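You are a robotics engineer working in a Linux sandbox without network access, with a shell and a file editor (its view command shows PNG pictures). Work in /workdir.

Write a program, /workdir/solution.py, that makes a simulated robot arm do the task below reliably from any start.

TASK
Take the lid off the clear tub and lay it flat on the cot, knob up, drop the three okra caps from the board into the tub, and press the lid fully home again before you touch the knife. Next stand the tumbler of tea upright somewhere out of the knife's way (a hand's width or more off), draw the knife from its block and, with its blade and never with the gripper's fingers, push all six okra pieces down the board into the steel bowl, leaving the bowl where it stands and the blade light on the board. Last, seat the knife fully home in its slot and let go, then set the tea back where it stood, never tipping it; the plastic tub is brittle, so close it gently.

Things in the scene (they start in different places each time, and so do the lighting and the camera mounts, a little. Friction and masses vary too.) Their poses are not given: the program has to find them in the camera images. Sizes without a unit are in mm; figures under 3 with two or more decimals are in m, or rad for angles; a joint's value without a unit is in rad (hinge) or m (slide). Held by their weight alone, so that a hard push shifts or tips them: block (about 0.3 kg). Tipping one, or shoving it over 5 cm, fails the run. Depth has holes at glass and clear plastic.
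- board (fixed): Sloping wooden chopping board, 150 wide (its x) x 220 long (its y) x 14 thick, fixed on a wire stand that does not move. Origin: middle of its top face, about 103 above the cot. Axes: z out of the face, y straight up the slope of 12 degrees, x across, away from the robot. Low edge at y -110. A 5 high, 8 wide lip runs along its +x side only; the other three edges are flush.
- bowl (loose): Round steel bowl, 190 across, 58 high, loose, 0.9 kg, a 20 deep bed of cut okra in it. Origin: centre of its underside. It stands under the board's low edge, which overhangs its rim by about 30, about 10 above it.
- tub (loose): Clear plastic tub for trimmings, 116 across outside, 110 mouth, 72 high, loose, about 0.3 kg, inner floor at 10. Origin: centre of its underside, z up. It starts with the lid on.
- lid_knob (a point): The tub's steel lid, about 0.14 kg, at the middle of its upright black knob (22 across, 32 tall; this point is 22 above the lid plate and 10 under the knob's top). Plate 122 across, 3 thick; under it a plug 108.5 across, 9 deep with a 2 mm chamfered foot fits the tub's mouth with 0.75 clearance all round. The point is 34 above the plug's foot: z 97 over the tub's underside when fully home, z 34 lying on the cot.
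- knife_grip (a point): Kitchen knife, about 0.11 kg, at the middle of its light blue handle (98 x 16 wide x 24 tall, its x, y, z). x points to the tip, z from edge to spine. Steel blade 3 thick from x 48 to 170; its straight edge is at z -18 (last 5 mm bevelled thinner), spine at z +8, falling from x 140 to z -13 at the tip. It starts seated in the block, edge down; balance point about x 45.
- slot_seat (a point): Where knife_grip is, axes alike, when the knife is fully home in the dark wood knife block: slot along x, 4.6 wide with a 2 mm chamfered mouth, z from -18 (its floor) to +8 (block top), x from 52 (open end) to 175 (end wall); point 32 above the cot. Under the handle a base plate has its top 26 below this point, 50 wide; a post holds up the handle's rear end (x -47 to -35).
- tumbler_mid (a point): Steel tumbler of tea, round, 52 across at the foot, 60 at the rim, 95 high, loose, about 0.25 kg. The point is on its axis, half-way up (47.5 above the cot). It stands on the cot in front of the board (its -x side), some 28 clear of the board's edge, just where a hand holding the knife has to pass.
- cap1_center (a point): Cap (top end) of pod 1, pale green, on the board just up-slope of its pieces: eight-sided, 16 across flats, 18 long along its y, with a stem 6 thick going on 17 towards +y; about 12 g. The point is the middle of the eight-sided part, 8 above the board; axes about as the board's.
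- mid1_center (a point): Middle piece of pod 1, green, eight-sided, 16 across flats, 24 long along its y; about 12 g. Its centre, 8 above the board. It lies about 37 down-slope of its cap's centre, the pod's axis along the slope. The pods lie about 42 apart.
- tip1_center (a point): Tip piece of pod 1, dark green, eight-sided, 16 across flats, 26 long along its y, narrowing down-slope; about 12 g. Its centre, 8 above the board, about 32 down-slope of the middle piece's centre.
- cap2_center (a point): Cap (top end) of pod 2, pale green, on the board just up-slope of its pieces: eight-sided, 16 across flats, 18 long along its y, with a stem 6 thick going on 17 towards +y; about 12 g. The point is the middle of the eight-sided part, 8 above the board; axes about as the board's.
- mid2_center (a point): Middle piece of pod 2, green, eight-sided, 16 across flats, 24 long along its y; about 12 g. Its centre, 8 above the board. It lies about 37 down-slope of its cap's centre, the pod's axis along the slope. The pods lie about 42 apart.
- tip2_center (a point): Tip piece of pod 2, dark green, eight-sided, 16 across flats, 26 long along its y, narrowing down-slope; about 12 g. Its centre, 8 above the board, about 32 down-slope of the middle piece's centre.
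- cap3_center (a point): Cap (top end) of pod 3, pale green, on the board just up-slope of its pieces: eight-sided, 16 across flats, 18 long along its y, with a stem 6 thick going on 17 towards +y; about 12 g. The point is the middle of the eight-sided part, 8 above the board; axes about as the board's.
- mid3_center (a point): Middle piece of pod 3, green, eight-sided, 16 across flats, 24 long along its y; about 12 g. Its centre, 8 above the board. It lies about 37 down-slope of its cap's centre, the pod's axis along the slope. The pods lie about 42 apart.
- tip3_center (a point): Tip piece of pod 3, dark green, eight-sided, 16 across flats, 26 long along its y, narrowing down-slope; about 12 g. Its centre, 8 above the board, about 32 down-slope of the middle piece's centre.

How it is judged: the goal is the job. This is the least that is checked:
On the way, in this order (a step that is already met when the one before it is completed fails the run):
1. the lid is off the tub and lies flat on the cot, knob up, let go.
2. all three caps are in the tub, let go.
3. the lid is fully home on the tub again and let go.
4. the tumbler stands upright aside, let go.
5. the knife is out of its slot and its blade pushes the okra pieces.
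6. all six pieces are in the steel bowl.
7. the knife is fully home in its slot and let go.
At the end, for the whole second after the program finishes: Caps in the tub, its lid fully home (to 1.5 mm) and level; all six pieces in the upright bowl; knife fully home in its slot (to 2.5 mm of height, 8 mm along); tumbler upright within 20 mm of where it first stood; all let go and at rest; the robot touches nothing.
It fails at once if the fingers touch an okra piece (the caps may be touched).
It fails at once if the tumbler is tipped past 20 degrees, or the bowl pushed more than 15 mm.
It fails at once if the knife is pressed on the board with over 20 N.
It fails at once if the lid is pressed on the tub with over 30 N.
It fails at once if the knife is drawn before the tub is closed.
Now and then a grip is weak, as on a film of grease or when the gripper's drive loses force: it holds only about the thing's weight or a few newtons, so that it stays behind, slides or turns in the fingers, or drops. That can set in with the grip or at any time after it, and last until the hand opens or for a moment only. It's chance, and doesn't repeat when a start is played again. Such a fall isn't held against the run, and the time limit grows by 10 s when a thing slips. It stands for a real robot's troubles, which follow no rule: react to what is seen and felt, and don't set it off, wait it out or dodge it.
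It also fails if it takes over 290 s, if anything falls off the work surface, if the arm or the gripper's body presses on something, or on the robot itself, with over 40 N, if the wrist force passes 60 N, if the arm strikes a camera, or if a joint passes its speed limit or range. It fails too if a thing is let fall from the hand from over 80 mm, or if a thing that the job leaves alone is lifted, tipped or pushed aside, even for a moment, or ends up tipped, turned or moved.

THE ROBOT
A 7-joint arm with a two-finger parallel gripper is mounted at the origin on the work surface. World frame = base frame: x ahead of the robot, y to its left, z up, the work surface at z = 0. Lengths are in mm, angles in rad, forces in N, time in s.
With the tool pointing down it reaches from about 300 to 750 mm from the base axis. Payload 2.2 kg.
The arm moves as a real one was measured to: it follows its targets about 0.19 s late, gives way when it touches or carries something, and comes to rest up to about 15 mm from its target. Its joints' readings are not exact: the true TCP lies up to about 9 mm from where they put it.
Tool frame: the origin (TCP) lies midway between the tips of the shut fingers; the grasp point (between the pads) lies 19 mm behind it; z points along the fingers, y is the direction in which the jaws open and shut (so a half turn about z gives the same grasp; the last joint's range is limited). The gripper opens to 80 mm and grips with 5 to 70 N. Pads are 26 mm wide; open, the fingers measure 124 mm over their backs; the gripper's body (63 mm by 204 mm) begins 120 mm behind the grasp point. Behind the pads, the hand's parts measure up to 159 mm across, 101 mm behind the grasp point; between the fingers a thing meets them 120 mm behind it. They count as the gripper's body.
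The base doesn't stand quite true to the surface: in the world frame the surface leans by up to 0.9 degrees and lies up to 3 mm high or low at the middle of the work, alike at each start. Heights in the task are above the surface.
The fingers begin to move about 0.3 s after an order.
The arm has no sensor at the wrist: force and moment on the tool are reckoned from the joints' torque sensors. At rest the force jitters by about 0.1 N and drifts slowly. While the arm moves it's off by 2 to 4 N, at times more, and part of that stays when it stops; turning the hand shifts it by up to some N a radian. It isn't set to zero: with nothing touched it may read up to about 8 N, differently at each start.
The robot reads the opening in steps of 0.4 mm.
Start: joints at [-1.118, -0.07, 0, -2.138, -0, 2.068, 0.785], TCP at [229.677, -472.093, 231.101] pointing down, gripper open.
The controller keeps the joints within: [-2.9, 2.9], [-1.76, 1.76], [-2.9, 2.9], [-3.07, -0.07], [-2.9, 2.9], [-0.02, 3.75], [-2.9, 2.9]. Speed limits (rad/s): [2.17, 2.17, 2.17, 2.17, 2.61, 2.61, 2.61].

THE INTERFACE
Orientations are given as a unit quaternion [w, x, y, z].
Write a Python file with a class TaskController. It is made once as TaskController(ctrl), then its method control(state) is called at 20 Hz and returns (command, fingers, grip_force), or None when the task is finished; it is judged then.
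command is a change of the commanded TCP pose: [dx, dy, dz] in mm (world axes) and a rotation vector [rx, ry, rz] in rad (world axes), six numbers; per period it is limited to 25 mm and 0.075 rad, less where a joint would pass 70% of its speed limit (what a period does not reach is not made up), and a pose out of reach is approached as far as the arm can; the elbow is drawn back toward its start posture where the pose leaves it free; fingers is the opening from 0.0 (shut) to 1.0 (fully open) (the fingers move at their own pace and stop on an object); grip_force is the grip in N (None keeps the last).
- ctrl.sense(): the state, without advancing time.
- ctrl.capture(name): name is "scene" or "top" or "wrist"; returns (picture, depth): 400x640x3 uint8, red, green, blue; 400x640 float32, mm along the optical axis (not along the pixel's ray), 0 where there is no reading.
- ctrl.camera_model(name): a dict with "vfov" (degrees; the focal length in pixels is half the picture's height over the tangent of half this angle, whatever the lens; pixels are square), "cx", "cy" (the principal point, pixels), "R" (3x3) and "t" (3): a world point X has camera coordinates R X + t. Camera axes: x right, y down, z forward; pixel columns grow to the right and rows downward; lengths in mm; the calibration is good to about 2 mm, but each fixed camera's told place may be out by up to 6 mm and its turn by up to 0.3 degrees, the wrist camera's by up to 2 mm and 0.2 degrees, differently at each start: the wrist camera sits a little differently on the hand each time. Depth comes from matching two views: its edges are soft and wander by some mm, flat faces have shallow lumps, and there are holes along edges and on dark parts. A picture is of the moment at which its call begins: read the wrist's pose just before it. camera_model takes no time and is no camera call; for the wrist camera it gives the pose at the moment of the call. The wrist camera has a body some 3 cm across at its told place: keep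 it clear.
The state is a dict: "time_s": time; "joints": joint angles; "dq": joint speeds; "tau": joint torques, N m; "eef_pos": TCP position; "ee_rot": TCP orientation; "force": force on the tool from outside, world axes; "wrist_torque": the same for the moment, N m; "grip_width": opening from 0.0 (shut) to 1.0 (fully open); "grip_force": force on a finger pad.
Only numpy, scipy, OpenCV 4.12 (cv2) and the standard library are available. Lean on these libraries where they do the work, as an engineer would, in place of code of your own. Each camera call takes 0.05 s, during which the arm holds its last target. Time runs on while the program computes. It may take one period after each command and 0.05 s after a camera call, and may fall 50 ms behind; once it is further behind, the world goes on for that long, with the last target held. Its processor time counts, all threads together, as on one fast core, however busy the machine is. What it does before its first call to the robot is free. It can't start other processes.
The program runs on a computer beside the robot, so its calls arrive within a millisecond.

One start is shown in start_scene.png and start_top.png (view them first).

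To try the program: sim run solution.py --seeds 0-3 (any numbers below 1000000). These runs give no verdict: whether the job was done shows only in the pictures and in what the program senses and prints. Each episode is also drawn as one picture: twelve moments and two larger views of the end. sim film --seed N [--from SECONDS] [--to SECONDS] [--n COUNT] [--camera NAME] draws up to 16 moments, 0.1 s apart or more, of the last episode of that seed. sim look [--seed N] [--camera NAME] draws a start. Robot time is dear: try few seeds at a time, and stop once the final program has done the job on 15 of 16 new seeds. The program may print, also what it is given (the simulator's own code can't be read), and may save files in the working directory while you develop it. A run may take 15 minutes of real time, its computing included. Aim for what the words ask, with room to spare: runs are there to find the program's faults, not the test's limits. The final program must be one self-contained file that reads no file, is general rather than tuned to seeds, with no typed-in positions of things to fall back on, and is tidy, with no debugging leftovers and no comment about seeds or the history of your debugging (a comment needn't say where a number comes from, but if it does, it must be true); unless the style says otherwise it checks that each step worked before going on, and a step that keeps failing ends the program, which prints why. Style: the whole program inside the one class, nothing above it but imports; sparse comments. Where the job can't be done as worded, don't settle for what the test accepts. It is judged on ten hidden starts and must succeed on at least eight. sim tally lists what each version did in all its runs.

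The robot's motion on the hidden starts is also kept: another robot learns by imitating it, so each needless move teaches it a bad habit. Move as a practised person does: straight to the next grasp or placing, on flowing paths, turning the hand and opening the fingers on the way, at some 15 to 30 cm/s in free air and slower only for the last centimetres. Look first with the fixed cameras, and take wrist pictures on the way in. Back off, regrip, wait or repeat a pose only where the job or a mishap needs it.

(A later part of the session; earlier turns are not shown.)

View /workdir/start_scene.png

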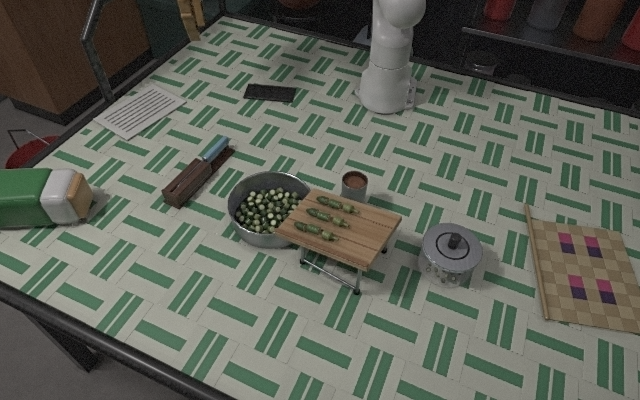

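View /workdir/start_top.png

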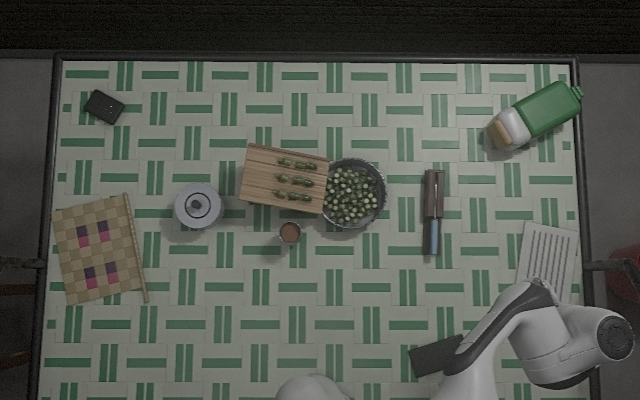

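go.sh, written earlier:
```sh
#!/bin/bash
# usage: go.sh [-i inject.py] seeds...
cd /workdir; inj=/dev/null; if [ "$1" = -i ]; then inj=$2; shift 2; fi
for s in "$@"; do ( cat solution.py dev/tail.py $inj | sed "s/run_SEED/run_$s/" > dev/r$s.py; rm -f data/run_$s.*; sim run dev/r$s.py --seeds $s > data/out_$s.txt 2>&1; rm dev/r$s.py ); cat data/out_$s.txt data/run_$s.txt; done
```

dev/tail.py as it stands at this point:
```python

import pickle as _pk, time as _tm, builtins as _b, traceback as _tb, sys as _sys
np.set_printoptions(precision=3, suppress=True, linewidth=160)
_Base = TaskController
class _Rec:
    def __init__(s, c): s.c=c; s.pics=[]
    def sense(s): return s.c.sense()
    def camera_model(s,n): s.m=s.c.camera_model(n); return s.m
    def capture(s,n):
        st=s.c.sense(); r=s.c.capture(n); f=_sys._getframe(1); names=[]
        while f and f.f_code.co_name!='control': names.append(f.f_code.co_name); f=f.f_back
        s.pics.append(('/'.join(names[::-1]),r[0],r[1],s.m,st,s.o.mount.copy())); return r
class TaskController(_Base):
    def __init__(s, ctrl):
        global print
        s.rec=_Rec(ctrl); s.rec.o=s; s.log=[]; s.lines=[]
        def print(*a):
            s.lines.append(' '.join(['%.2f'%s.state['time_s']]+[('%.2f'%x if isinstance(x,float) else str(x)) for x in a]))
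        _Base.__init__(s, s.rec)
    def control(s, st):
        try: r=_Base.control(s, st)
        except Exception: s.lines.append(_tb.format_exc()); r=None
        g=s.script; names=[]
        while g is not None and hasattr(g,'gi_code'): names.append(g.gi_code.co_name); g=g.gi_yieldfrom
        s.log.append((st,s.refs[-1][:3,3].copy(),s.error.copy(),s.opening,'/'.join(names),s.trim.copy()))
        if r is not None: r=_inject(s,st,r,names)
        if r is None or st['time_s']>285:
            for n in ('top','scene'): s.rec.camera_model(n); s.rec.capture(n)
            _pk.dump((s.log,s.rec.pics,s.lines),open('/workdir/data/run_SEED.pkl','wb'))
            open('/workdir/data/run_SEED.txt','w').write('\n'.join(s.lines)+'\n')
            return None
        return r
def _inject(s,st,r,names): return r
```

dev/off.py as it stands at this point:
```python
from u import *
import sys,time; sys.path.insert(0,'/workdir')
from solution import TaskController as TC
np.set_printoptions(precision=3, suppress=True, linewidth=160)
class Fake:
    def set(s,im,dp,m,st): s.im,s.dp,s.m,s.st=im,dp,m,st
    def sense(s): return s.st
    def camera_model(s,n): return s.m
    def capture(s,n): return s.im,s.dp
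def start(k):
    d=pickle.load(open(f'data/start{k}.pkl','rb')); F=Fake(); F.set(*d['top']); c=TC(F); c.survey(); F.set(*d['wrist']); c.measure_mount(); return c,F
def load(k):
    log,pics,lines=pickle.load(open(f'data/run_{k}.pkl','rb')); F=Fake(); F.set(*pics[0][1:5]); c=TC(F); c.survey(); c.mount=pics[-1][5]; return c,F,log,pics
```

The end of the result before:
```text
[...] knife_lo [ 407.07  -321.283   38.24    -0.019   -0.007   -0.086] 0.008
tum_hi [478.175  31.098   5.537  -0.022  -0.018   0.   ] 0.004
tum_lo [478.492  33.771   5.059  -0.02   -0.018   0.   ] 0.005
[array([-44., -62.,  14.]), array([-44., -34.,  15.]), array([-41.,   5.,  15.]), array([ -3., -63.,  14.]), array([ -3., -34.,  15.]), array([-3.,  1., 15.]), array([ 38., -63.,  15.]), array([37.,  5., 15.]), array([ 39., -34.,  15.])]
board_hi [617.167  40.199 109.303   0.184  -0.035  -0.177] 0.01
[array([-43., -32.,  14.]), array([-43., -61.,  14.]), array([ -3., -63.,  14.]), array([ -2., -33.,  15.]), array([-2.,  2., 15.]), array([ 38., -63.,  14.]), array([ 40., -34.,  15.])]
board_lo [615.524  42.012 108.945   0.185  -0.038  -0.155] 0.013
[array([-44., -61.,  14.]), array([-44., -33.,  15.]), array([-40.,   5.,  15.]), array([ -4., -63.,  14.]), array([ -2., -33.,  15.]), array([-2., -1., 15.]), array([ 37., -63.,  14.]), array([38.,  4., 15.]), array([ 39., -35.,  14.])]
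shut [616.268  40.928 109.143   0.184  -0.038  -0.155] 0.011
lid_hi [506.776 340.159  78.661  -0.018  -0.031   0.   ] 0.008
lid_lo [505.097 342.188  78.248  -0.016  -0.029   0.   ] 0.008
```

```bash
cd /workdir; time dev/go.sh 0
```

```text
seed 0: stopped at 72.40 s: the program stopped with an error, or used up its computing time (72.4 s)
  peaks (forces smoothed over 0.04 s; joint_speed as a share of its limit): {'wrist_N': 12.08, 'joint_speed': 0.45}
  printed:
    Traceback (most recent call last):
      File "/workdir/dev/r0.py", line 695, in control
        _pk.dump((s.log,s.rec.pics,s.lines),open('/workdir/data/run_0.pkl','wb'))
        ~~~~~~~~^^^^^^^^^^^^^^^^^^^^^^^^^^^^^^^^^^^^^^^^^^^^^^^^^^^^^^^^^^^^^^^^^
    OSError: [Errno 27] File too large
seed 0 drawn, picture: /workdir/pics/film_10_0.png
1 run
cat: data/run_0.txt: No such file or directory

real	1m42.090s
user	0m0.042s
sys	0m0.012s
```

View /workdir/pics/film_10_0.png

```bash
cd /workdir; ls -la data; df -h . | tail -1
```

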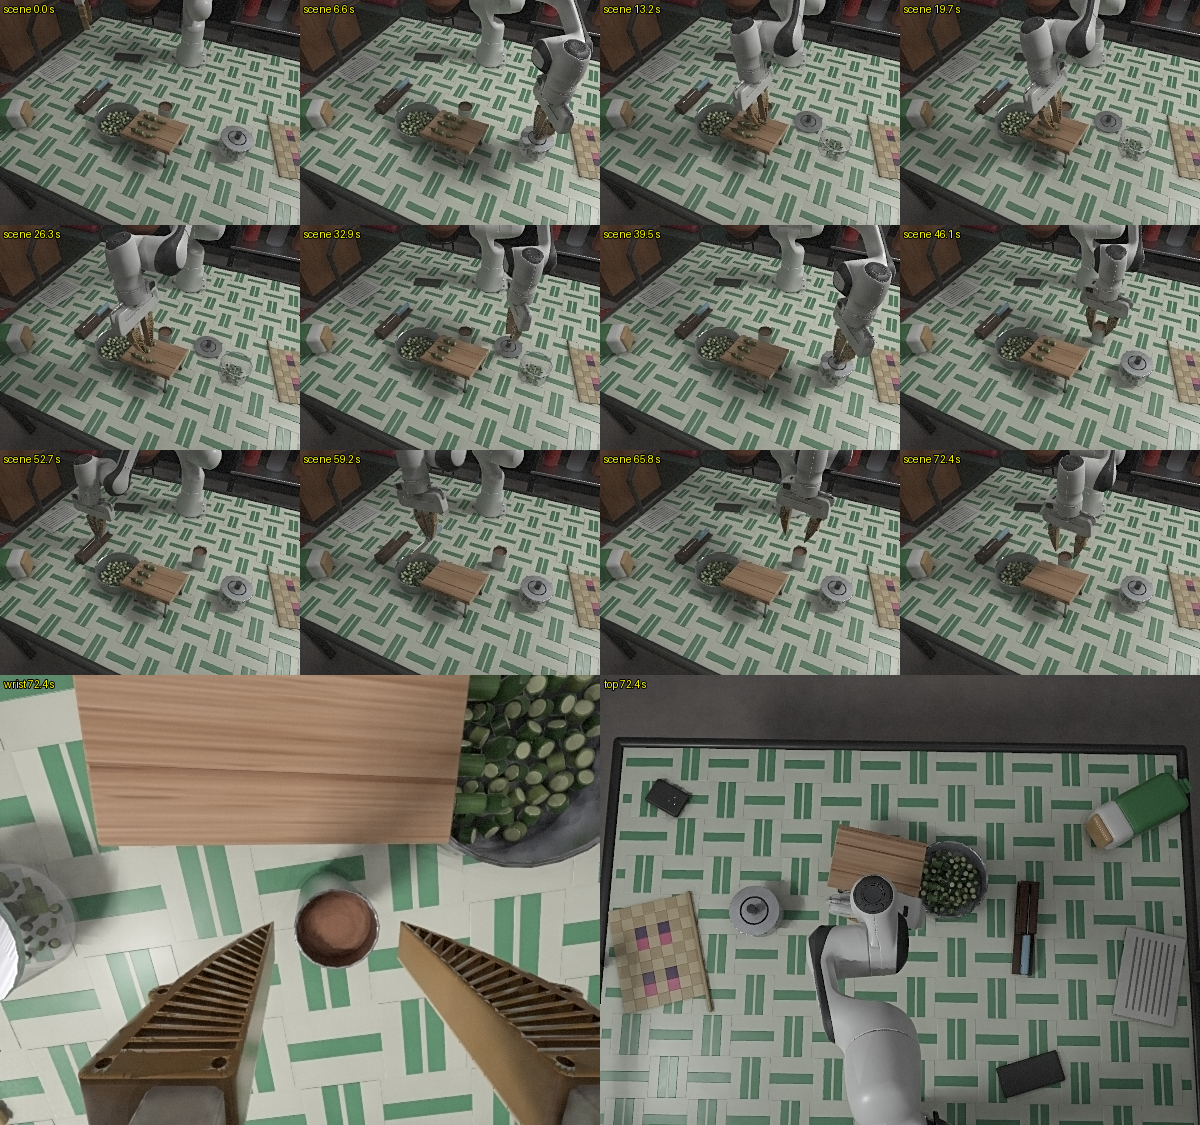

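```text
total 151772
drwxr-xr-x 2 agent agent     4096 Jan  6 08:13 .
drwxr-xr-x 5 agent agent     4096 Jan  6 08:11 ..
-rw-r--r-- 1 agent agent 16557117 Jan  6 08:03 ex0.pkl
-rw-r--r-- 1 agent agent      582 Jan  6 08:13 out_0.txt
-rw-r--r-- 1 agent agent      264 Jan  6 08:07 par.npy
-rw-r--r-- 1 agent agent 67108864 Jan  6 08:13 run_0.pkl
-rw-r--r-- 1 agent agent  8963001 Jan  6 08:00 start0.pkl
-rw-r--r-- 1 agent agent  8963001 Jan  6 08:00 start1.pkl
-rw-r--r-- 1 agent agent  8963001 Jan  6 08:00 start2.pkl
-rw-r--r-- 1 agent agent  8963001 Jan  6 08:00 start3.pkl
-rw-r--r-- 1 agent agent  8963001 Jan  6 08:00 start4.pkl
-rw-r--r-- 1 agent agent  8963001 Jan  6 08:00 start5.pkl
-rw-r--r-- 1 agent agent  8963001 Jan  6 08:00 start6.pkl
-rw-r--r-- 1 agent agent  8963001 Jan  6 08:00 start7.pkl
/dev/vda        252G  2.0G   80G   3% /
```

```bash
cd /workdir; rm data/run_0.pkl; python3 - <<'E'
s=open('dev/tail.py').read()
s=s.replace("""            _pk.dump((s.log,s.rec.pics,s.lines),open('/workdir/data/run_SEED.pkl','wb'))
            open('/workdir/data/run_SEED.txt','w').write('\\n'.join(s.lines)+'\\n')
""","""            open('/workdir/data/run_SEED.txt','w').write('\\n'.join(s.lines)+'\\n')
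            _pk.dump(s.log,open('/workdir/data/run_SEED.pkl','wb'))
            for i in range(0,len(s.rec.pics),25): _pk.dump(s.rec.pics[i:i+25],open('/workdir/data/run_SEED.p%03d'%i,'wb'))
""")
open('dev/tail.py','w').write(s)
s=open('dev/off.py').read()
s=s.replace("log,pics,lines=pickle.load(open(f'data/run_{k}.pkl','rb'));","import glob; log=pickle.load(open(f'data/run_{k}.pkl','rb')); pics=sum((pickle.load(open(f,'rb')) for f in sorted(glob.glob(f'data/run_{k}.p[0-9]*'))),[]);")
open('dev/off.py','w').write(s)
E
cat > dev/pl.py <<'E'
from off import *
log=pickle.load(open(f'data/run_{sys.argv[1]}.pkl','rb'))
a,b=(float(sys.argv[2]),float(sys.argv[3])) if len(sys.argv)>2 else (0,999)
log=[l for l in log if a<=l[0]['time_s']<=b]
t=np.array([l[0]['time_s'] for l in log]);p=np.array([l[0]['eef_pos'] for l in log]);E=np.array([l[2] for l in log])
plot(t,[('z',np.c_[p[:,2],[l[1][2] for l in log]]),('speed',np.linalg.norm(np.gradient(p,t,axis=0),axis=1)),('err',np.clip(E[:,:3],-8,8)),('rot err',np.clip(np.degrees(E[:,3:]),-2,2)),('force',[l[0]['force'] for l in log]),('grip',[[l[0]['grip_width']*80,l[3],l[0]['grip_force']] for l in log])],'pics/a.png',H=240)
last=None
for l in log:
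    n='/'.join(x for x in l[4].split('/')[1:] if x not in('tick','step_to','wait'))
    if n!=last: print('%.2f %s'%(l[0]['time_s'],n),end='; ');last=n
E
dev/go.sh 1; python3 dev/pl.py 1
```

View /workdir/pics/a.png

```text
seed 1: ran (38.92 s, 0.07 s of it while the program computed)
  peaks (forces smoothed over 0.04 s; joint_speed as a share of its limit): {'wrist_N': 11.22, 'joint_speed': 0.43}
seed 1 drawn, picture: /workdir/pics/film_11_1.png
1 run
7.25 lid down 3.37
9.70 cap [-45.825 -33.007] 1 [609.348  83.101 106.862]
9.85 cap [-45.552 -31.333] 1 [609.07   82.61  107.187]
10.10 cap [-45.361 -31.992] 1 [609.172  83.521 107.437]
18.25 cap [-5.118  8.511] 0 [609.414  82.738 106.778]
18.45 cap [-4.835  9.125] 1 [609.714  83.168 107.353]
18.70 cap [-5.106  9.266] 1 [609.957  83.923 107.566]
27.30 cap [40.97   4.356] 0 [605.965  80.031 106.17 ]
27.50 cap [43.08   5.105] 1 [608.991  82.891 107.137]
27.75 cap [42.529  6.576] 1 [609.593  83.896 107.493]
37.45 Stopped: the fingers shut to 17 mm, not 22
0.00 open_tub/take_lid/travel; 1.40 open_tub/take_lid/close_in; 2.50 open_tub/take_lid/arrive; 3.80 open_tub/take_lid/grasp; 4.60 open_tub/glide; 4.85 open_tub/travel; 5.95 open_tub/close_in; 6.65 open_tub/press; 7.25 open_tub/release; 7.65 open_tub/glide; 7.85 bin_caps/travel; 9.50 bin_caps/close_in; 10.75 bin_caps/arrive; 11.60 bin_caps/grasp; 12.30 bin_caps/glide; 12.50 bin_caps/travel; 14.25 bin_caps/close_in; 15.25 bin_caps/arrive; 15.50 bin_caps/release; 15.90 bin_caps/glide; 16.15 bin_caps/travel; 18.05 bin_caps/close_in; 19.10 bin_caps/arrive; 20.45 bin_caps/grasp; 21.15 bin_caps/glide; 21.35 bin_caps/travel; 23.25 bin_caps/close_in; 24.25 bin_caps/arrive; 24.50 bin_caps/release; 24.90 bin_caps/glide; 25.15 bin_caps/travel; 27.10 bin_caps/close_in; 28.15 bin_caps/arrive; 28.50 bin_caps/grasp; 29.20 bin_caps/glide; 29.40 bin_caps/travel; 31.40 bin_caps/close_in; 32.40 bin_caps/arrive; 32.65 bin_caps/release; 33.05 bin_caps/glide; 33.30 close_tub/take_lid/travel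; 34.00 close_tub/take_lid/close_in; 35.30 close_tub/take_lid/arrive; 36.65 close_tub/take_lid/grasp; 37.45 ;
```

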